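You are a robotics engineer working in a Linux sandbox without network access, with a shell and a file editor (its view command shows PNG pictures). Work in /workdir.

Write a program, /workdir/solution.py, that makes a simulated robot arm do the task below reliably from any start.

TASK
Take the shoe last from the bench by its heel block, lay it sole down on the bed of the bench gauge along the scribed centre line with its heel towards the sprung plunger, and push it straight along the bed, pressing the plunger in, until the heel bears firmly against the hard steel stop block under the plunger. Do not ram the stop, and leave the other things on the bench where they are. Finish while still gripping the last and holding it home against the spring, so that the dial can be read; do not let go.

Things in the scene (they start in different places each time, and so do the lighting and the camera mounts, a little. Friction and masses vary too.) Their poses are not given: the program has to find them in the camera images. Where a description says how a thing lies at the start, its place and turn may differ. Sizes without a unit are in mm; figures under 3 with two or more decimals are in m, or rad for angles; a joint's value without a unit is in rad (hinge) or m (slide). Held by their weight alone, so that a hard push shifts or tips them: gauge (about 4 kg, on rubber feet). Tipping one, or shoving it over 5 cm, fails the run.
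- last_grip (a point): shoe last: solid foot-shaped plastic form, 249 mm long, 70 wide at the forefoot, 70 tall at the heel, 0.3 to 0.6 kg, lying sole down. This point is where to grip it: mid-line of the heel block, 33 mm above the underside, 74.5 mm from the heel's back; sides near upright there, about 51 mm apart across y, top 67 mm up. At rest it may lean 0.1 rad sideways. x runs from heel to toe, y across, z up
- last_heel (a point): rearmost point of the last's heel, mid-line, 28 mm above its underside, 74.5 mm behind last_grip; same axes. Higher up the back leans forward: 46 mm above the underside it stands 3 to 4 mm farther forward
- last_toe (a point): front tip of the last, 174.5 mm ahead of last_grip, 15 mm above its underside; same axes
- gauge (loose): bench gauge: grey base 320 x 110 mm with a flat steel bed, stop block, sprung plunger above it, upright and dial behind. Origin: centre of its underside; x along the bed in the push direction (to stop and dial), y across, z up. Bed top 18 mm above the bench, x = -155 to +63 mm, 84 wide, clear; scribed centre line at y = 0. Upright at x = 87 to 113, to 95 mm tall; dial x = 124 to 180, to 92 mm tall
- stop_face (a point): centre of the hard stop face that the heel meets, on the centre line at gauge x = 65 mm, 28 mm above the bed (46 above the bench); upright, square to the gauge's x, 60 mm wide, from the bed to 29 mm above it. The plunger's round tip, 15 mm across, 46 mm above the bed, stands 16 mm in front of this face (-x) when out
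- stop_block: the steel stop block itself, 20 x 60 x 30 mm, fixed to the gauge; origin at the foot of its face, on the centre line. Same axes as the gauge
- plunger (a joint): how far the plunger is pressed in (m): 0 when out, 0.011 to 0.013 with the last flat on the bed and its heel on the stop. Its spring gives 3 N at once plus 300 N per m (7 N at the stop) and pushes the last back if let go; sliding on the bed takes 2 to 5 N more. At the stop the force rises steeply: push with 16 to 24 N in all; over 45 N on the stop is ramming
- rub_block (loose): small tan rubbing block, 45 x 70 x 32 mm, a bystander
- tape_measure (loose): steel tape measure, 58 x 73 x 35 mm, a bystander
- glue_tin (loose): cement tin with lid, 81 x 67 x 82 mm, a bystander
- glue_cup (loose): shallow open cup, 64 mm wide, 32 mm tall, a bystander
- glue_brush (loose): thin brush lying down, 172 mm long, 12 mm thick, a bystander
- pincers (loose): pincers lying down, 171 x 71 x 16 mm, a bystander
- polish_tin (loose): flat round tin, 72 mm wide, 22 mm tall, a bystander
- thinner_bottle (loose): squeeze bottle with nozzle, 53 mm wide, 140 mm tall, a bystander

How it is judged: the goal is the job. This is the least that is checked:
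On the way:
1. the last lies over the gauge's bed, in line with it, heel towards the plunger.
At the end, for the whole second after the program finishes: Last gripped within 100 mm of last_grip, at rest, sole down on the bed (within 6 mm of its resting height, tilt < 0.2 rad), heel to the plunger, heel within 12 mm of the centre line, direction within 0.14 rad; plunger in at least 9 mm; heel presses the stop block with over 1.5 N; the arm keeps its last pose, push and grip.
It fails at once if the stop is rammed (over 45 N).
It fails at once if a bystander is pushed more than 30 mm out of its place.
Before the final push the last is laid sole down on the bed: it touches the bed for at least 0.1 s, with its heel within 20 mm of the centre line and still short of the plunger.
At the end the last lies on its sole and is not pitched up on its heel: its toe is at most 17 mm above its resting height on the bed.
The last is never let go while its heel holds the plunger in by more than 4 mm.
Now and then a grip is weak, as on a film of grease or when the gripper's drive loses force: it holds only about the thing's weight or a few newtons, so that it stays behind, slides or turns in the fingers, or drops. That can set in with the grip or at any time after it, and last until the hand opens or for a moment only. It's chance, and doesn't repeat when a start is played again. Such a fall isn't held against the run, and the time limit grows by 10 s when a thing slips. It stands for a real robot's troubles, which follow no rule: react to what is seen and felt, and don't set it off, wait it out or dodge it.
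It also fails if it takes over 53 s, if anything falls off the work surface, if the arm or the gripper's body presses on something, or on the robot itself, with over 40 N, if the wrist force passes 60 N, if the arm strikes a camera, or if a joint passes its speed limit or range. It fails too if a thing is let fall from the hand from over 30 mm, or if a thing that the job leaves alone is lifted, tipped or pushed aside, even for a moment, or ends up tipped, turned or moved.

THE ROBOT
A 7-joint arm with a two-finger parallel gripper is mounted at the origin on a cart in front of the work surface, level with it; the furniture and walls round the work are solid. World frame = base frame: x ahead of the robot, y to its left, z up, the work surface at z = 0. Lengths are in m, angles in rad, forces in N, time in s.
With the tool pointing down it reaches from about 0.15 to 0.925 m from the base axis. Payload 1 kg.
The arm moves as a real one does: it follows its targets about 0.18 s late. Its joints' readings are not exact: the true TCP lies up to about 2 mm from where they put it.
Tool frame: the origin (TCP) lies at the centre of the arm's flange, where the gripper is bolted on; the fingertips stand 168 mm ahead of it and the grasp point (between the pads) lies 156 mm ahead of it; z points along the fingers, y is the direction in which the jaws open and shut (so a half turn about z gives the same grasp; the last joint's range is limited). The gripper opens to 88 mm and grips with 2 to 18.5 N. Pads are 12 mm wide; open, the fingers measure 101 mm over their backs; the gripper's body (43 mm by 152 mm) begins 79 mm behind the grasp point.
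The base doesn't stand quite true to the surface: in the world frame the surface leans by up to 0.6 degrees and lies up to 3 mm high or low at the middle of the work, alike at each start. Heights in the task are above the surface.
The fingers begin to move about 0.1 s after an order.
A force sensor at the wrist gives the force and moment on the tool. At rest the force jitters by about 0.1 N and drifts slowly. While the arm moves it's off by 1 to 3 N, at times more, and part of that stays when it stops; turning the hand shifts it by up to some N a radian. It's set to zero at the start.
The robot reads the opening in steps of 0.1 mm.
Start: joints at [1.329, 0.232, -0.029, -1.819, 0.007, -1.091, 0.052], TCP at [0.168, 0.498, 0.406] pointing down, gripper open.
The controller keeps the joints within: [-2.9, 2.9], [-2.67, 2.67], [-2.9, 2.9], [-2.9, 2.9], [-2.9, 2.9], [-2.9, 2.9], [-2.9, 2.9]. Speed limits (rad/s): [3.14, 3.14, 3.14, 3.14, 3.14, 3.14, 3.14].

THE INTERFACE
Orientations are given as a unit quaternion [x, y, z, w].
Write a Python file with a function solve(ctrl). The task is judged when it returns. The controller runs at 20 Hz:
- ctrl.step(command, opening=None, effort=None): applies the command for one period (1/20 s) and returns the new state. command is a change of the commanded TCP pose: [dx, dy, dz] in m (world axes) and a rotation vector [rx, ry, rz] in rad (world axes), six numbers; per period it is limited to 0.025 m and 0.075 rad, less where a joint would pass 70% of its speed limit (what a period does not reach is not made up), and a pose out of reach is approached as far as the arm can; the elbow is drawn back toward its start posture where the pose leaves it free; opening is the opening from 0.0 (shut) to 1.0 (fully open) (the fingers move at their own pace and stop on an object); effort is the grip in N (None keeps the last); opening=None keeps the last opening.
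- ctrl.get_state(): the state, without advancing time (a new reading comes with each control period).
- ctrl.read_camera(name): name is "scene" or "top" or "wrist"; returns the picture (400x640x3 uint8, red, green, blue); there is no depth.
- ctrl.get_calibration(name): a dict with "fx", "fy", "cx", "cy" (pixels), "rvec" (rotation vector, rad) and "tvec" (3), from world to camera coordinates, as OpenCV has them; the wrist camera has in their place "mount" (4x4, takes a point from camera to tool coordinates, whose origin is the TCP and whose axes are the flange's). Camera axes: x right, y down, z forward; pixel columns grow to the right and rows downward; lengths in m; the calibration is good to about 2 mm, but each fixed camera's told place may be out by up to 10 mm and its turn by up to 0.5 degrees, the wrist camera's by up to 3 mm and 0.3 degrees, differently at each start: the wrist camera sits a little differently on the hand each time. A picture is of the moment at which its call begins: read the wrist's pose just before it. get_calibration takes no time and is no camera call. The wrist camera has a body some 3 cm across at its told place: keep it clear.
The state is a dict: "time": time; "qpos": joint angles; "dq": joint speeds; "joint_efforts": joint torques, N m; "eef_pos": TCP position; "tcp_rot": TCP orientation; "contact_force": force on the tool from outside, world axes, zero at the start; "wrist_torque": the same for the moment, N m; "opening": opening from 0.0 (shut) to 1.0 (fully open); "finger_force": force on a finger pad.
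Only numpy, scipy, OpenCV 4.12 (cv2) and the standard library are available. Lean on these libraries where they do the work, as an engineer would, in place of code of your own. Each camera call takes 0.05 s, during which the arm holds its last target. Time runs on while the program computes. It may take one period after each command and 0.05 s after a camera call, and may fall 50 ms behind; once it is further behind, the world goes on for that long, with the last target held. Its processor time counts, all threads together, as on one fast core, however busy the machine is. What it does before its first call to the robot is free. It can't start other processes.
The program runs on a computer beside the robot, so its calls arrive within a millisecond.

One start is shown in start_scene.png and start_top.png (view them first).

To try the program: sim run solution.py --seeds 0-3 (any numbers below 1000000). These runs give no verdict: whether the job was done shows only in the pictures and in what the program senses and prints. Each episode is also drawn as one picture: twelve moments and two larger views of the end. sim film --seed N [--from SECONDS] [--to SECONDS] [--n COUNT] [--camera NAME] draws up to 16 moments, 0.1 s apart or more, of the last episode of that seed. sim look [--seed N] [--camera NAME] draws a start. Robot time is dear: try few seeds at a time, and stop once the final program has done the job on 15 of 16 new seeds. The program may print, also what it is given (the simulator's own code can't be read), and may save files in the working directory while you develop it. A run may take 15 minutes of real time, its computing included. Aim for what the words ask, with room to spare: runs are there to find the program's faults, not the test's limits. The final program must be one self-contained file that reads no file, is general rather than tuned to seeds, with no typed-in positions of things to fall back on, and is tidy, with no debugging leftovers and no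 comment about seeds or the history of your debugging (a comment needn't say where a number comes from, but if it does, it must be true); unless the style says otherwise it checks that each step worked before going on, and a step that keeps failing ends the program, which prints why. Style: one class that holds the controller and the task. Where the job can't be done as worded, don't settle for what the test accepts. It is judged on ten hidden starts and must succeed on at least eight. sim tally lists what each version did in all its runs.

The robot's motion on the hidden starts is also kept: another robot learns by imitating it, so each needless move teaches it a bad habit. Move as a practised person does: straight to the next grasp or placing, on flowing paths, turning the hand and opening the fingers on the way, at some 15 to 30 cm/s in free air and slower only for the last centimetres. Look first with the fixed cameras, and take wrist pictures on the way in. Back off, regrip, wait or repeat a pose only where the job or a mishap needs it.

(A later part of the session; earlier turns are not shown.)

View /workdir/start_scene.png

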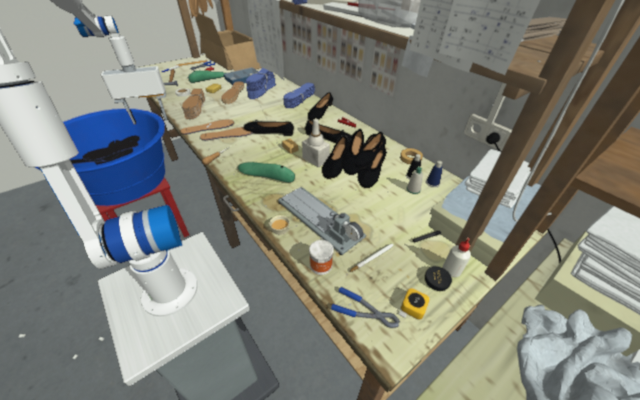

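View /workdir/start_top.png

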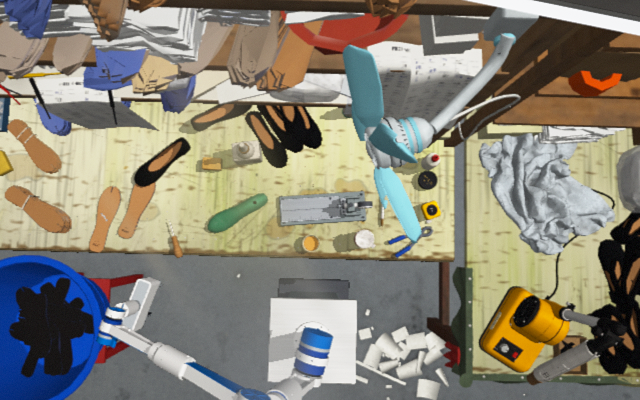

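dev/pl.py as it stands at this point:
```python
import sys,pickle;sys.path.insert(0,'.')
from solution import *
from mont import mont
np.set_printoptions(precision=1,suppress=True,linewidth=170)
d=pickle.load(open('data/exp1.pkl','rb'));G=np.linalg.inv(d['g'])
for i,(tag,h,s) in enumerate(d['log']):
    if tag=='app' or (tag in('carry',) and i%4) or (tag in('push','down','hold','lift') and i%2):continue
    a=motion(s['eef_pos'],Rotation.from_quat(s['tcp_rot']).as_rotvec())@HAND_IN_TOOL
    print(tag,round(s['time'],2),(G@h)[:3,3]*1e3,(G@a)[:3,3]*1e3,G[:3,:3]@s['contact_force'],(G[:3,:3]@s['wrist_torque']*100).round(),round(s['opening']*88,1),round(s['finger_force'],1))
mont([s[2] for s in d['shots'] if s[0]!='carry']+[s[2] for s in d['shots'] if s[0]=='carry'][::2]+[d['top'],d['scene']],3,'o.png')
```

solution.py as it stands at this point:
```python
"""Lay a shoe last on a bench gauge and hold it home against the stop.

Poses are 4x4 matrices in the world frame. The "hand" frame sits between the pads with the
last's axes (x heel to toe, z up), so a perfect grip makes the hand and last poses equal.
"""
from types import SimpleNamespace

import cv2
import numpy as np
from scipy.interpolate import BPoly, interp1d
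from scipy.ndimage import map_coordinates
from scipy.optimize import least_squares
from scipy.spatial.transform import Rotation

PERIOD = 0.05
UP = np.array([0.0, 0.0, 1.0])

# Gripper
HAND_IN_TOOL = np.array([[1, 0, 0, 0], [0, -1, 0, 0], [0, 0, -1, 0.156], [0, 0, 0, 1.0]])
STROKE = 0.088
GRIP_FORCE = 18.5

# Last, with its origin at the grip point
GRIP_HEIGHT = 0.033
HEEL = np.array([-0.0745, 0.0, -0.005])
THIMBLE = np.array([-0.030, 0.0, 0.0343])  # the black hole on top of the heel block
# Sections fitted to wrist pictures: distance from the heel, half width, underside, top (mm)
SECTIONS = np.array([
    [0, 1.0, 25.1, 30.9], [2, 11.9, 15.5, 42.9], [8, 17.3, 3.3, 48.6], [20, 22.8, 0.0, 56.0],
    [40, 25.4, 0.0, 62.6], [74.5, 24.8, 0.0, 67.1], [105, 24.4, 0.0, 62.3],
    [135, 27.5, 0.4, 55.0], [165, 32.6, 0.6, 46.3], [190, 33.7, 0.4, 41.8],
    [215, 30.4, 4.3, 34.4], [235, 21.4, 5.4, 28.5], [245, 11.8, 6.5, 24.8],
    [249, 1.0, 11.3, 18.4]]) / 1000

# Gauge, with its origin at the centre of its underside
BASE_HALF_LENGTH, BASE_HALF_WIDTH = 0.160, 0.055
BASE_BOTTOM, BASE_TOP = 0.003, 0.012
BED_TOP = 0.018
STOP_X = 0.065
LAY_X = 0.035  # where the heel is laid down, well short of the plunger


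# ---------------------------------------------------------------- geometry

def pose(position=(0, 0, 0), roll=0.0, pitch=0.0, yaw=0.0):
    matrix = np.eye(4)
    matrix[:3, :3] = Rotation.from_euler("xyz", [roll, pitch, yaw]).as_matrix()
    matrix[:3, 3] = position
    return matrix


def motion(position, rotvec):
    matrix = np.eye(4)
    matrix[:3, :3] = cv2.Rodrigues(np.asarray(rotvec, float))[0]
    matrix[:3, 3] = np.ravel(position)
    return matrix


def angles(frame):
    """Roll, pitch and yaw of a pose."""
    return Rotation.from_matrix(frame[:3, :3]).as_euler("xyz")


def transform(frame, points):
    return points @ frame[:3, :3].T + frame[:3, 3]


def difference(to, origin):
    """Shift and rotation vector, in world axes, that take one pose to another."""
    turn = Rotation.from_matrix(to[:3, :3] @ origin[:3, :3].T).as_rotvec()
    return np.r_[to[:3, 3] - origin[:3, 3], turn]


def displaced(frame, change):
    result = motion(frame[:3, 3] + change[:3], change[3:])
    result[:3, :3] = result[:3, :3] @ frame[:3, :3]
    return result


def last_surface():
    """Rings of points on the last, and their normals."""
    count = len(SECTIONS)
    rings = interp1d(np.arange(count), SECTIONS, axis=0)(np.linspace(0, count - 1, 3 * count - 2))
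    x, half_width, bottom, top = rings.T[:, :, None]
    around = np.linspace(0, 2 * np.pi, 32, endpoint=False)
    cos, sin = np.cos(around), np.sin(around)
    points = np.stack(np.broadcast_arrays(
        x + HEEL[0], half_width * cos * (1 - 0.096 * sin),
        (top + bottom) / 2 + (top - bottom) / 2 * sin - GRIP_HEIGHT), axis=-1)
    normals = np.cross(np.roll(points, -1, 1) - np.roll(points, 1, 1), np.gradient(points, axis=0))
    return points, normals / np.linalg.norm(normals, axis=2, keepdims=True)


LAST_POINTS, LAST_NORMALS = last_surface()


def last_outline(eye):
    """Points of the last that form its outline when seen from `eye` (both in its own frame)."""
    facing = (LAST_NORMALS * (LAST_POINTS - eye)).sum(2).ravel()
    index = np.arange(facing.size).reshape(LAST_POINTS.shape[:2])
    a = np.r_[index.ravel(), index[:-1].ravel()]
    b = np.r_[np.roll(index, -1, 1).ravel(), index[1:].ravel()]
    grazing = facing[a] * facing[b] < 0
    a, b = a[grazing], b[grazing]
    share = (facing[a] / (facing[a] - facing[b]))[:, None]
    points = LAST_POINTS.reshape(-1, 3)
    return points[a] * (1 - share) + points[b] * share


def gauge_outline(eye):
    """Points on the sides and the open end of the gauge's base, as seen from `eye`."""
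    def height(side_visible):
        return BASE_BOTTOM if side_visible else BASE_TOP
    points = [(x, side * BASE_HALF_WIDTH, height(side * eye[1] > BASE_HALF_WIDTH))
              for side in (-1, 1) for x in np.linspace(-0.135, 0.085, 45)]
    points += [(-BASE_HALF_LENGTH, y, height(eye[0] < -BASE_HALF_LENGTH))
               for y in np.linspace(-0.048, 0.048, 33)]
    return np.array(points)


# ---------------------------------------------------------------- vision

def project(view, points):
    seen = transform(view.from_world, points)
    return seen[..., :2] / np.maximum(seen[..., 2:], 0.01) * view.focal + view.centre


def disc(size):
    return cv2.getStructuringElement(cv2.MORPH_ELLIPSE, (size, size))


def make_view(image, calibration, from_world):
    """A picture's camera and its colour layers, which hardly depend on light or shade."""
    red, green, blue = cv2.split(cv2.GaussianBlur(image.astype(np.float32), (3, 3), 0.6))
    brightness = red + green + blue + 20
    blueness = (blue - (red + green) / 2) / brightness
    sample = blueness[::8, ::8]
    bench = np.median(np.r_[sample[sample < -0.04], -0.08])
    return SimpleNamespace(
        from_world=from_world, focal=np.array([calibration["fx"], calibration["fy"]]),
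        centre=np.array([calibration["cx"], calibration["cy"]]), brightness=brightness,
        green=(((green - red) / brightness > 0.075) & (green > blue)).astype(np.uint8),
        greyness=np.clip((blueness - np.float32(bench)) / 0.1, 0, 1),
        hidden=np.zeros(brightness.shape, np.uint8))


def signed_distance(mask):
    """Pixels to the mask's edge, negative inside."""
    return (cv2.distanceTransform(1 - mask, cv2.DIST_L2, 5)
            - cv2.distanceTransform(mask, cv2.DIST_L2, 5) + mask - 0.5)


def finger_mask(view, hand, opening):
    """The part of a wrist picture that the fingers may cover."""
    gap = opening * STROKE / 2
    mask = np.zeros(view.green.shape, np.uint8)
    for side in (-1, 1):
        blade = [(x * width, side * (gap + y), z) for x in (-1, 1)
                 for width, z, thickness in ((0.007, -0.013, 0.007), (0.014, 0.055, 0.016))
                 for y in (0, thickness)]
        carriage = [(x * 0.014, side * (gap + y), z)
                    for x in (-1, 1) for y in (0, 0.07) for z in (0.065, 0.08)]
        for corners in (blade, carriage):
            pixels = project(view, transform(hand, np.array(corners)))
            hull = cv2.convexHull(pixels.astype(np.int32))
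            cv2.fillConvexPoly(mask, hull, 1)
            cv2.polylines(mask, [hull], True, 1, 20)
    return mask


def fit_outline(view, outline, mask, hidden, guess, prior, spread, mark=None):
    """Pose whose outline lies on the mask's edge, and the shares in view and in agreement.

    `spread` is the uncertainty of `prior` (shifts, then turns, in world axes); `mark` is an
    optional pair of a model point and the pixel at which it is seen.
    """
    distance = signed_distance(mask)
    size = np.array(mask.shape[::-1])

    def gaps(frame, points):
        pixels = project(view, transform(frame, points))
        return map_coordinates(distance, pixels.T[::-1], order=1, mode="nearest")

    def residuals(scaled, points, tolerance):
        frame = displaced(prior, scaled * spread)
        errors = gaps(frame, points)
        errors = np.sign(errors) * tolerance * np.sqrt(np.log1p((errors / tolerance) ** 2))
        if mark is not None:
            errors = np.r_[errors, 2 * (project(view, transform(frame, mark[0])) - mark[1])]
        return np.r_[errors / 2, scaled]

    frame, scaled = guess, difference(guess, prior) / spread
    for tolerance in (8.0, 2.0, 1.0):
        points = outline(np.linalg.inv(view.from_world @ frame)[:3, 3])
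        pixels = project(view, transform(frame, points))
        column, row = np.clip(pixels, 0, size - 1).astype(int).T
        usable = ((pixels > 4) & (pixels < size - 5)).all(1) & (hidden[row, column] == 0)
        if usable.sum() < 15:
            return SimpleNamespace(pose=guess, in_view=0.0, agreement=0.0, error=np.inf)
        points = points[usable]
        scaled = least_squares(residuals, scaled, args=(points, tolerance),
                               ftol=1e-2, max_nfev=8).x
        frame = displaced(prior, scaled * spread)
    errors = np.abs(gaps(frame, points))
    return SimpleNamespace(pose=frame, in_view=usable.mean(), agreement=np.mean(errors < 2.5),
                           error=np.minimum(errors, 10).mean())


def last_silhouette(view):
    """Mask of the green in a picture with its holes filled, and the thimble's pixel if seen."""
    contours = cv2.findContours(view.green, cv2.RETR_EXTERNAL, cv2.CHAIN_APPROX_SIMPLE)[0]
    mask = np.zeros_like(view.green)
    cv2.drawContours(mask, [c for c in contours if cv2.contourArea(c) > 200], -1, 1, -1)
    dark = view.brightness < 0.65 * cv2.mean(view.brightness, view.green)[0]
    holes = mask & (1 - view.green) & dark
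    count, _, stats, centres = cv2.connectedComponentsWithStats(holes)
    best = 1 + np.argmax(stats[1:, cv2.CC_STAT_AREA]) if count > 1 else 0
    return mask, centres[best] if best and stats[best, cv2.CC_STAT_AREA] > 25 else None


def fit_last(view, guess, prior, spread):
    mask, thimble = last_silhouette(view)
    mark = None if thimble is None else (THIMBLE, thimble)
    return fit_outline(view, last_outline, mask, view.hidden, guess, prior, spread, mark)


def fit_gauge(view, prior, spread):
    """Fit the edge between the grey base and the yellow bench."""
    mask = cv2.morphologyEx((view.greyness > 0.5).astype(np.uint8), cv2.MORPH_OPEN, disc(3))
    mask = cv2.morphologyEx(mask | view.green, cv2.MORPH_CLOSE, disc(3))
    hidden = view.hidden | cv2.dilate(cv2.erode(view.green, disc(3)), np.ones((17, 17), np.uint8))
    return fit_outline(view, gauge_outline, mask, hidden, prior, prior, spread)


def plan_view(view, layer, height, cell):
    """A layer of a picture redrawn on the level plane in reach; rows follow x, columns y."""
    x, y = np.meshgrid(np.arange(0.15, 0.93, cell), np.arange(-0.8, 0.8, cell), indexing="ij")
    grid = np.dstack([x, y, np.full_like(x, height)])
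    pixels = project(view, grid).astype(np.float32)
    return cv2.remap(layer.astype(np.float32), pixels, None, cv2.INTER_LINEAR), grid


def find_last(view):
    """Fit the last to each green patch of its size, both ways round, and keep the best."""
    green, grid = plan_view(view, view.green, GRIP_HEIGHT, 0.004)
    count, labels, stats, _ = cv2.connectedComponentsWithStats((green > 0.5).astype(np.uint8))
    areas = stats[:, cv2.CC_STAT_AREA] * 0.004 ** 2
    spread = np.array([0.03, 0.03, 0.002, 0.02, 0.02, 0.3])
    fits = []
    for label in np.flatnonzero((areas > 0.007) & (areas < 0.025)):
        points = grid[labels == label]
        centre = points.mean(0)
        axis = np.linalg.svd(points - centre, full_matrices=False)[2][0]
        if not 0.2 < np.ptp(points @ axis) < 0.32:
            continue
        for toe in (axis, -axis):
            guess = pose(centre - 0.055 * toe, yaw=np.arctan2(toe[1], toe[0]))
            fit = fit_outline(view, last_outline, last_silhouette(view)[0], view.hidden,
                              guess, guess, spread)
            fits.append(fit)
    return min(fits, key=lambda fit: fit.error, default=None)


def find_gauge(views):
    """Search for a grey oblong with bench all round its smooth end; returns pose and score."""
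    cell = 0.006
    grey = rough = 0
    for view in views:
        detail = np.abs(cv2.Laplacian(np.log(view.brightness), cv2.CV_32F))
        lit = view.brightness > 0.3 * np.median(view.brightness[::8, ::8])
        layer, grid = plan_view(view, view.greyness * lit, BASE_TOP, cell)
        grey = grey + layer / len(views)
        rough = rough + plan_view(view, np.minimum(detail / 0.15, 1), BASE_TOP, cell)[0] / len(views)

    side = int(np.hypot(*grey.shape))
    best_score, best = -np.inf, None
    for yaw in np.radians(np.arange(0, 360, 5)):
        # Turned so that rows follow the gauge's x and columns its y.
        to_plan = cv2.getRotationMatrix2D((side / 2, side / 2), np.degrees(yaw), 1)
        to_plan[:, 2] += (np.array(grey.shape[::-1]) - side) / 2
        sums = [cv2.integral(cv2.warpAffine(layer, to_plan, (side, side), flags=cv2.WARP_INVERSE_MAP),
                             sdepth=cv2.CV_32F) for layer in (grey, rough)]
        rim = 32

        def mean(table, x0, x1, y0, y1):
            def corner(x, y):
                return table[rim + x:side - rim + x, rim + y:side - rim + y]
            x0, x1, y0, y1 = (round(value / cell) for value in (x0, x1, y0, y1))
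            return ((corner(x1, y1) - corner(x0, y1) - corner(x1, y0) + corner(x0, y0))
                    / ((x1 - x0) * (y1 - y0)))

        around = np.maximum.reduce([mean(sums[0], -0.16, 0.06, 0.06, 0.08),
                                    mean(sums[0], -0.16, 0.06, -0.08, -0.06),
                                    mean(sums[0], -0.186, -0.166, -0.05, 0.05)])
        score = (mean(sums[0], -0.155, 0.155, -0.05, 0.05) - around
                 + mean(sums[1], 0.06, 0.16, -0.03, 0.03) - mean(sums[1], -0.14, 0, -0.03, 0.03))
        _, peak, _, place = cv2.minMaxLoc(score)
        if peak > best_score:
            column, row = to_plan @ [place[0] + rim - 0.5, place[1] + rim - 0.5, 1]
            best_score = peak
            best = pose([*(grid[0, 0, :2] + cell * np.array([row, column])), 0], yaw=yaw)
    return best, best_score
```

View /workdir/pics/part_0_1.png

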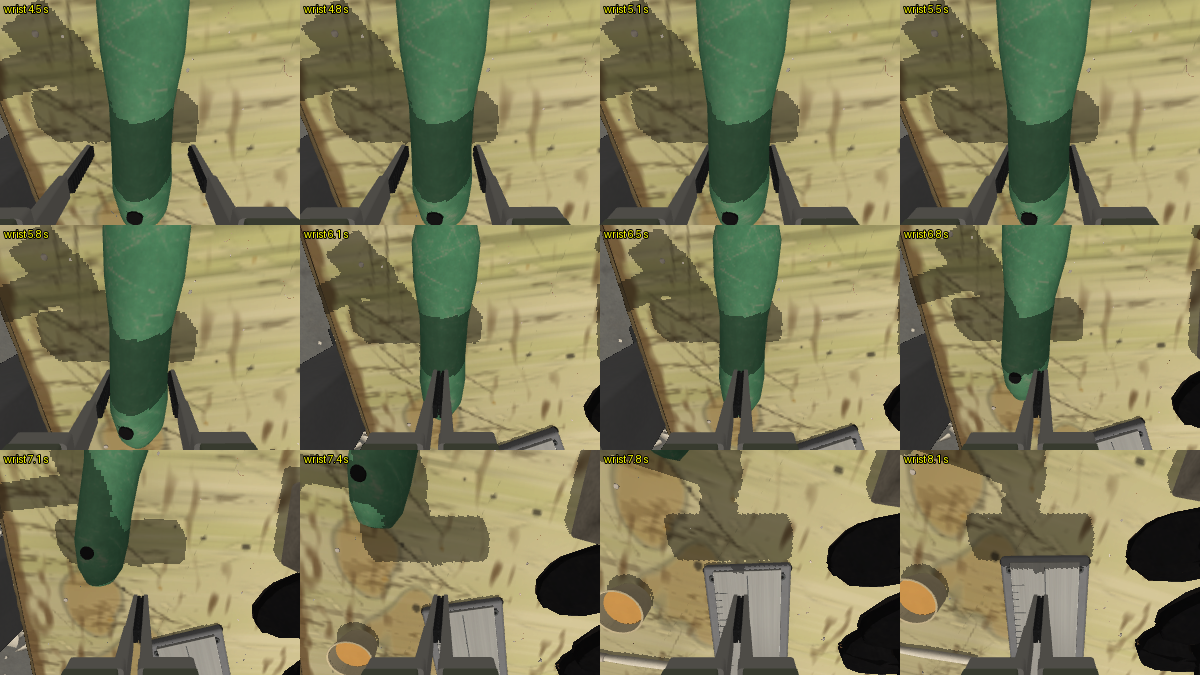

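```bash
cd /workdir; sed -i 's/if usable.sum() < 15:/if usable.sum() < 15 or not mask.any():/' solution.py; cp solution.py dev/base.py; sim run dev/exp1.py --seeds 1; python3 dev/pl.py
```

```text
seed 1: ran (17.28 s, 0.08 s of it while the program computed)
  peaks (forces smoothed over 0.04 s; joint_speed as a share of its limit): {'wrist_N': 32.26, 'joint_speed': 0.24}
  printed:
    [ 0.4383  0.2564  0.0343 -0.0807  0.0275  1.4561]
    [ 0.4383  0.2557  0.0346 -0.1102  0.0215  1.4606]
    g [ 0.589  -0.0593 -0.     -0.      0.     -1.2457]
    grip [-0.0005  0.0019  0.0028 -0.0702  0.0172 -0.0155] 0.3465346534653465 1.0
    lift [-0.0024  0.0001 -0.0039  0.001   0.0784  0.0033] 0.35051546391752575 0.5
    g [ 0.5906 -0.0612 -0.0002  0.     -0.0001 -1.2462] 0.12195121951219512 1.0
    carry [-0.0037 -0.0002 -0.0041  0.0237  0.1053  0.0047] 0.3402061855670103 0.5454545454545454
    g [ 0.5903 -0.0593 -0.0008 -0.0002 -0.0004 -1.2389] 0.43089430894308944 1.0
    carry [-0.002   0.0007  0.0005 -0.0017  0.0145  0.0124] 0.3434343434343434 0.47058823529411764
    g [ 0.5906 -0.0592 -0.0007 -0.0006 -0.0002 -1.2361] 0.4146341463414634 1.0
    carry [ 0.001   0.0018  0.0026 -0.0372  0.0985 -0.0248] 0.358695652173913 0.9393939393939394
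    down [-0.0017  0.0016  0.0078 -0.0534  0.0392 -0.0401] 0.32978723404255317 0.6451612903225806
    home [ 0.0004  0.0019  0.0099 -0.0886  0.0606 -0.0442] 0.30851063829787234 0.7241379310344828
seed 1 drawn, picture: /workdir/pics/film_11_1.png
1 run
close 4.53 [-347.5  -40.5   33.7] [-347.9  -39.9   34.9] [-0.3  0.5 -0.1] [-0.  0. -1.] 88.1 0.0
close 4.58 [-347.5  -40.5   33.7] [-347.9  -39.9   34.8] [-0.2  0.5  0. ] [-1. -1.  1.] 88.1 0.0
close 4.63 [-347.5  -40.5   33.7] [-347.9  -39.9   34.7] [-0.2  0.6 -0.1] [-0.  1. -1.] 83.9 0.0
close 4.68 [-347.5  -40.5   33.7] [-347.9  -40.    34.5] [-0.3  0.5 -0.1] [ 0. -0.  0.] 76.5 0.0
close 4.73 [-347.5  -40.5   33.7] [-347.9  -40.    34.5] [-0.3  0.4 -0. ] [-1. -0.  1.] 67.7 0.0
close 4.78 [-347.5  -40.5   33.7] [-347.8  -40.1   34.4] [-0.3  0.5 -0.1] [ 1.  0. -0.] 58.7 0.0
close 4.83 [-347.5  -40.5   33.7] [-347.5  -39.7   34.5] [-0.4  0.9  1.6] [ 22.  -1. -17.] 51.0 18.6
close 4.88 [-347.5  -40.5   33.7] [-347.5  -39.7   34.4] [0.2 0.5 2.4] [ 0. -6.  0.] 50.9 18.5
close 4.93 [-347.5  -40.5   33.7] [-347.4  -39.7   34.4] [0.2 0.4 2.5] [ 2. -8. -1.] 50.9 18.5
close 4.98 [-347.5  -40.5   33.7] [-347.4  -39.7   34.3] [0.5 0.1 2.9] [ -1. -10.  -3.] 50.9 18.5
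close 5.03 [-347.5  -40.5   33.7] [-347.5  -39.7   34.3] [0.5 0.1 3.5] [ -5. -11.  -1.] 50.9 18.5
close 5.08 [-347.5  -40.5   33.7] [-347.4  -39.7   34.2] [0.4 0.1 4.2] [ -3. -13.  -2.] 50.9 18.5
close 5.13 [-347.5  -40.5   33.7] [-347.4  -39.7   34.2] [0.5 0.1 5.1] [ -4. -13.  -1.] 50.9 18.5
close 5.18 [-347.5  -40.5   33.7] [-347.4  -39.7   34.2] [ 0.5 -0.1  6.1] [ -8. -13.  -1.] 50.9 18.5
close 5.23 [-347.5  -40.5   33.7] [-347.4  -39.7   34.2] [ 0.4 -0.2  6.8] [-11. -14.  -1.] 50.9 18.5
close 5.28 [-347.5  -40.5   33.7] [-347.4  -39.7   34.1] [ 0.5 -0.5  6.8] [-15. -13.  -1.] 50.9 18.5
close 5.33 [-347.5  -40.5   33.7] [-347.4  -39.7   34.2] [ 0.4 -0.2  6.5] [-10. -14.  -1.] 50.9 18.5
close 5.38 [-347.5  -40.5   33.7] [-347.4  -39.7   34.2] [ 0.5 -0.2  6.6] [ -8. -14.  -2.] 50.9 18.5
close 5.43 [-347.5  -40.5   33.7] [-347.4  -39.7   34.2] [ 0.6 -0.1  6.5] [ -9. -14.  -2.] 50.9 18.5
close 5.48 [-347.5  -40.5   33.7] [-347.4  -39.7   34.2] [ 0.4 -0.1  6.4] [ -8. -14.  -1.] 50.9 18.5
lift 5.63 [-347.5  -40.5   43.5] [-347.5  -39.7   34.3] [0.3 0.7 2.7] [  3. -13.  -1.] 50.9 18.5
lift 5.73 [-347.5  -40.5   65.5] [-347.7  -42.3   37.7] [-1.4  0.6 -5.5] [ 1.  1. -3.] 50.9 18.5
lift 5.83 [-347.5  -40.5   83.2] [-347.2  -45.2   50.6] [-0.3  0.3 -5.6] [-8. -8.  0.] 50.9 18.5
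lift 5.93 [-347.4  -40.5   85.7] [-348.4  -44.1   67.8] [-0.7  0.6 -4.7] [-5. -4.  0.] 50.9 18.5
lift 6.03 [-347.4  -40.5   85.7] [-348.4  -42.4   78.9] [-0.   0.6 -4. ] [-3. -7.  1.] 50.9 18.5
lift 6.13 [-347.4  -40.5   85.7] [-347.9  -41.8   83. ] [-0.6  0.8 -5.2] [-5. -8.  1.] 50.9 18.5
carry 6.28 [-346.9  -40.4   85.7] [-347.8  -41.6   84.6] [-0.6  0.3 -5.4] [-8. -7.  2.] 50.9 18.5
carry 6.48 [-334.9  -38.2   85.7] [-344.8  -40.2   85.6] [-0.5  0.7 -5.6] [-7. -5.  1.] 50.9 18.5
carry 6.68 [-308.6  -33.2   85.7] [-330.2  -37.    86. ] [-0.5 -0.3 -5.2] [-5. -4.  0.] 50.9 18.5
carry 6.88 [-272.   -26.3   85.7] [-302.2  -31.7   86.4] [-0.8  1.  -5.6] [-6. -6.  0.] 50.9 18.5
carry 7.08 [-230.8  -18.5   85.7] [-265.1  -24.2   87.5] [-1.1  0.9 -4.8] [-4. -7.  0.] 50.9 18.5
carry 7.28 [-191.1  -11.    85.7] [-224.2  -16.6   87.5] [ 0.4  0.6 -5.7] [ -3. -10.  -1.] 50.9 18.5
carry 7.48 [-159.1   -4.9   85.7] [-185.8   -9.5   87.5] [-0.6  1.4 -4.7] [  0. -12.  -1.] 50.9 18.5
carry 7.68 [-139.5   -1.2   85.7] [-155.7   -4.    87.5] [ 0.2  0.9 -4.9] [  0. -13.  -2.] 50.9 18.5
carry 7.88 [-135.    -0.3   85.7] [-138.7   -1.    87.3] [-0.8  1.5 -5.3] [  1. -15.  -2.] 50.9 18.5
carry 8.18 [-130.1   -0.3   85.5] [-135.5   -0.    86.4] [-1.2  1.7 -4.9] [ 4. -6. -5.] 50.9 18.5
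carry 8.38 [-97.1  -0.3  84.1] [-125.5    0.3   85.6] [-2.   1.1 -4.4] [-2.  5. -2.] 50.9 18.5
carry 8.58 [-55.9  -0.3  82.3] [-90.6   0.8  84.1] [-2.   1.7 -5.2] [-0. -2. -0.] 50.9 18.5
carry 8.78 [-37.6  -0.3  81.6] [-53.8   0.6  82.7] [-1.3  1.6 -4.2] [-1. 12. -2.] 50.9 18.5
carry 9.08 [-38.   -0.3  75.1] [-39.5   0.3  82. ] [-1.9  1.5 -3.6] [ 2. 28. -3.] 50.9 18.5
carry 9.28 [-39.5  -0.2  55.9] [-38.    2.2  67.9] [-0.8  2.4 -2.6] [15.  8. -7.] 50.9 18.5
down 9.48 [-39.5  -0.   55.7] [-38.4  -0.1  57.4] [-0.2  1.7 -2.6] [ 7.  1. -6.] 50.9 18.5
down 9.58 [-39.5  -0.   55.1] [-38.3   0.1  57. ] [-0.4  1.6 -2.2] [ 4.  0. -4.] 50.9 18.5
down 9.68 [-39.5  -0.   54.5] [-38.3   0.1  56.5] [-0.2  1.8 -2.2] [ 7.  1. -5.] 50.9 18.5
down 9.78 [-39.5  -0.   53.9] [-38.4   0.1  55.8] [-0.2  1.7 -2.1] [10.  3. -6.] 50.9 18.5
down 9.88 [-39.5   0.   53.3] [-38.6   0.   55.1] [-0.   1.5 -2.1] [ 6. -2. -5.] 50.9 18.5
down 9.98 [-39.5  -0.   52.7] [-38.7   0.   54.4] [-0.   1.4 -1.9] [ 4. -5. -4.] 50.9 18.5
down 10.08 [-39.5  -0.   52.1] [-38.8   0.1  53.8] [ 0.3  1.7 -1.6] [ 4. -6. -5.] 50.9 18.5
down 10.18 [-39.5  -0.   51.5] [-39.    0.   53.1] [ 0.1  1.7 -1.4] [ 1. -5. -3.] 50.9 18.5
down 10.28 [-39.5  -0.   50.9] [-39.3   0.1  52.4] [ 0.4  1.6 -1.6] [ 1. -7. -1.] 50.9 18.5
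down 10.38 [-39.5  -0.   50.3] [-39.4   0.1  51.9] [0.7 1.1 0.4] [ -7. -17.  -1.] 50.9 18.5
down 10.48 [-39.5  -0.   49.7] [-39.6   0.4  51.7] [-0.1  1.3  2.1] [-6. -7.  0.] 50.9 18.5
down 10.58 [-39.5   0.   49.1] [-41.5   0.3  49.9] [-0.6  1.3 -1.5] [14. -2. -9.] 51.1 18.1
down 10.68 [-39.5  -0.   48.5] [-42.1   0.3  49.2] [-2.3  1.8 -1.4] [ 2. 32. -5.] 50.1 18.4
down 10.78 [-39.5  -0.   47.9] [-41.5   0.2  49. ] [-0.9  0.7  0.5] [-16.   2.  -0.] 49.8 18.5
down 10.88 [-39.5  -0.   47.3] [-41.3   0.2  48.8] [-1.6  0.1  2.8] [-30.  19.   1.] 49.8 18.5
down 10.98 [-39.5  -0.   47. ] [-41.2   0.3  48.7] [-2.8 -1.1  6.3] [-50.  40.   3.] 49.8 18.5
down 11.08 [-39.5  -0.   47. ] [-41.2   0.4  48.6] [-3.3 -1.3  7.7] [-54.  46.   2.] 49.8 18.5
down 11.18 [-39.5  -0.   47. ] [-41.1   0.4  48.7] [-3.5 -1.5  7.9] [-60.  50.   2.] 49.8 18.5
down 11.28 [-39.5  -0.   47. ] [-41.    0.5  48.7] [-3.1 -1.2  7.8] [-50.  48.   2.] 49.8 18.5
down 11.38 [-39.5  -0.   47. ] [-41.    0.5  48.6] [-3.2 -1.1  7.8] [-51.  49.   2.] 49.8 18.5
push 11.53 [-37.9  -0.   47. ] [-41.    0.5  48.6] [-3.2 -1.1  7.8] [-49.  48.   2.] 49.8 18.5
push 11.63 [-36.3   0.   47. ] [-40.8   0.8  48.7] [-3.5 -1.6  8. ] [-55.  51.   2.] 49.8 18.5
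push 11.73 [-34.7  -0.   47. ] [-40.    1.4  48.7] [-3.8 -0.6  7.2] [-37.  61.   1.] 49.8 18.5
push 11.83 [-33.1  -0.   47. ] [-38.8   1.9  48.7] [-4.  -0.   6.9] [-22.  63.   1.] 49.8 18.5
push 11.93 [-31.5  -0.   47. ] [-37.3   2.4  48.7] [-3.9  0.6  6.4] [-14.  63.  -1.] 49.8 18.5
push 12.03 [-29.9  -0.   47. ] [-35.8   2.6  48.6] [-4.3  1.1  6.1] [-5. 73. -2.] 49.8 18.5
push 12.13 [-28.3  -0.   47. ] [-35.4   2.6  48.6] [-7.2  0.5  7.5] [-11. 120.  -3.] 49.8 18.5
push 12.23 [-26.7   0.   47. ] [-35.2   2.7  48.6] [-8.6 -0.1  8.6] [-19. 138.  -8.] 49.8 18.5
push 12.33 [-25.1  -0.   47. ] [-34.2   2.8  48.6] [-8.4 -0.1  8.8] [-19. 146. -12.] 49.8 18.6
push 12.43 [-23.5  -0.   47. ] [-33.    2.8  48.6] [-9.  -0.4  9.3] [-21. 153. -12.] 49.8 18.6
push 12.53 [-21.9  -0.   47. ] [-31.8   2.9  48.6] [-9.8 -0.6  9.7] [-24. 164. -14.] 49.8 18.6
push 12.63 [-20.3   0.   47. ] [-30.7   2.9  48.6] [-10.5  -0.7  10.2] [-26. 172. -16.] 49.8 18.6
push 12.73 [-18.7  -0.   47. ] [-29.5   2.9  48.5] [-10.8  -0.9  10.5] [-27. 181. -16.] 49.8 18.6
push 12.83 [-17.1  -0.   47. ] [-28.4   3.   48.5] [-11.3  -0.9  10.5] [-30. 190. -18.] 49.8 18.6
push 12.93 [-16.   0.  47.] [-27.3   3.   48.5] [-11.8  -0.8  10.9] [-30. 199. -17.] 49.8 18.6
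push 13.03 [-15.4  -0.   47. ] [-26.3   3.1  48.5] [-12.1  -1.3  11.4] [-34. 204. -20.] 49.8 18.6
push 13.13 [-14.8  -0.   47. ] [-25.7   3.1  48.5] [-12.4  -1.3  11.6] [-36. 210. -21.] 49.8 18.6
push 13.23 [-14.2  -0.   47. ] [-25.2   3.1  48.5] [-12.5  -1.3  11.6] [-37. 213. -23.] 49.8 18.6
push 13.33 [-13.6   0.   47. ] [-24.7   3.1  48.5] [-12.9  -1.3  11.8] [-40. 218. -21.] 49.8 18.6
push 13.43 [-13.   0.  47.] [-24.5   3.2  48.5] [-13.5  -1.6  12.4] [-41. 228. -22.] 49.8 18.6
push 13.53 [-12.4  -0.   47. ] [-24.5   3.1  48.5] [-14.1  -1.9  12.9] [-46. 240. -24.] 49.8 18.7
push 13.63 [-11.8  -0.   47. ] [-24.5   3.2  48.5] [-14.7  -2.2  13.4] [-50. 252. -27.] 49.8 18.7
push 13.73 [-11.2   0.   47. ] [-24.4   3.2  48.5] [-15.4  -2.4  13.9] [-55. 263. -29.] 49.8 18.7
push 13.83 [-10.6  -0.   47. ] [-24.4   3.2  48.5] [-16.   -2.6  14.4] [-59. 274. -31.] 49.8 18.7
push 13.93 [-10.  -0.  47.] [-24.3   3.2  48.4] [-16.8  -2.9  14.9] [-68. 284. -31.] 49.8 18.7
push 14.03 [-9.4 -0.  47. ] [-24.3   3.2  48.4] [-17.4  -3.1  15.5] [-71. 297. -33.] 49.8 18.7
push 14.13 [-8.8 -0.  47. ] [-24.3   3.2  48.4] [-18.1  -3.5  16.1] [-75. 308. -34.] 49.8 18.7
push 14.23 [-8.2  0.  47. ] [-24.3   3.2  48.4] [-18.7  -3.7  16.7] [-81. 321. -36.] 49.8 18.8
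push 14.33 [-7.6 -0.  47. ] [-24.2   3.2  48.4] [-19.3  -4.1  17.3] [-84. 332. -38.] 49.8 18.8
push 14.43 [-7. -0. 47.] [-24.2   3.3  48.4] [-20.1  -4.4  17.7] [-91. 344. -42.] 49.8 18.8
push 14.53 [-6.4 -0.  47. ] [-24.2   3.3  48.4] [-20.7  -4.7  18.3] [-95. 356. -43.] 49.8 18.8
push 14.63 [-5.8 -0.  47. ] [-24.2   3.3  48.3] [-21.3  -4.9  18.9] [-99. 368. -45.] 49.9 18.8
push 14.73 [-5.2 -0.  47. ] [-24.1   3.3  48.4] [-22.   -5.1  19.4] [-104.  378.  -47.] 49.9 18.8
push 14.83 [-4.6 -0.  47. ] [-24.1   3.3  48.4] [-22.6  -5.3  20. ] [-111.  391.  -48.] 49.9 18.8
push 14.93 [-4. -0. 47.] [-24.1   3.3  48.3] [-23.4  -5.7  20.6] [-115.  402.  -50.] 49.9 18.9
hold 15.03 [-4. -0. 47.] [-24.1   3.3  48.3] [-23.7  -6.   21.2] [-120.  413.  -52.] 49.9 18.9
hold 15.13 [-4. -0. 47.] [-24.    3.3  48.3] [-23.9  -6.1  21.4] [-122.  415.  -54.] 49.9 18.9
hold 15.23 [-4. -0. 47.] [-24.1   3.3  48.4] [-24.   -6.2  21.4] [-122.  416.  -53.] 49.9 18.9
hold 15.33 [-4. -0. 47.] [-24.    3.3  48.3] [-24.   -6.1  21.3] [-122.  416.  -54.] 49.9 18.9
hold 15.43 [-4. -0. 47.] [-24.1   3.3  48.3] [-24.   -6.1  21.4] [-122.  417.  -54.] 49.9 18.9
hold 15.53 [-4. -0. 47.] [-24.    3.3  48.3] [-24.   -6.1  21.3] [-122.  416.  -54.] 49.9 18.9
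hold 15.63 [-4. -0. 47.] [-24.1   3.3  48.3] [-24.   -6.1  21.3] [-124.  417.  -54.] 49.9 18.9
hold 15.73 [-4. -0. 47.] [-24.1   3.3  48.3] [-24.   -6.1  21.3] [-124.  418.  -54.] 49.9 18.9
hold 15.83 [-4. -0. 47.] [-24.1   3.3  48.3] [-24.   -6.2  21.4] [-124.  416.  -53.] 49.9 18.9
```

View /workdir/o.png

View /workdir/pics/film_11_1.png

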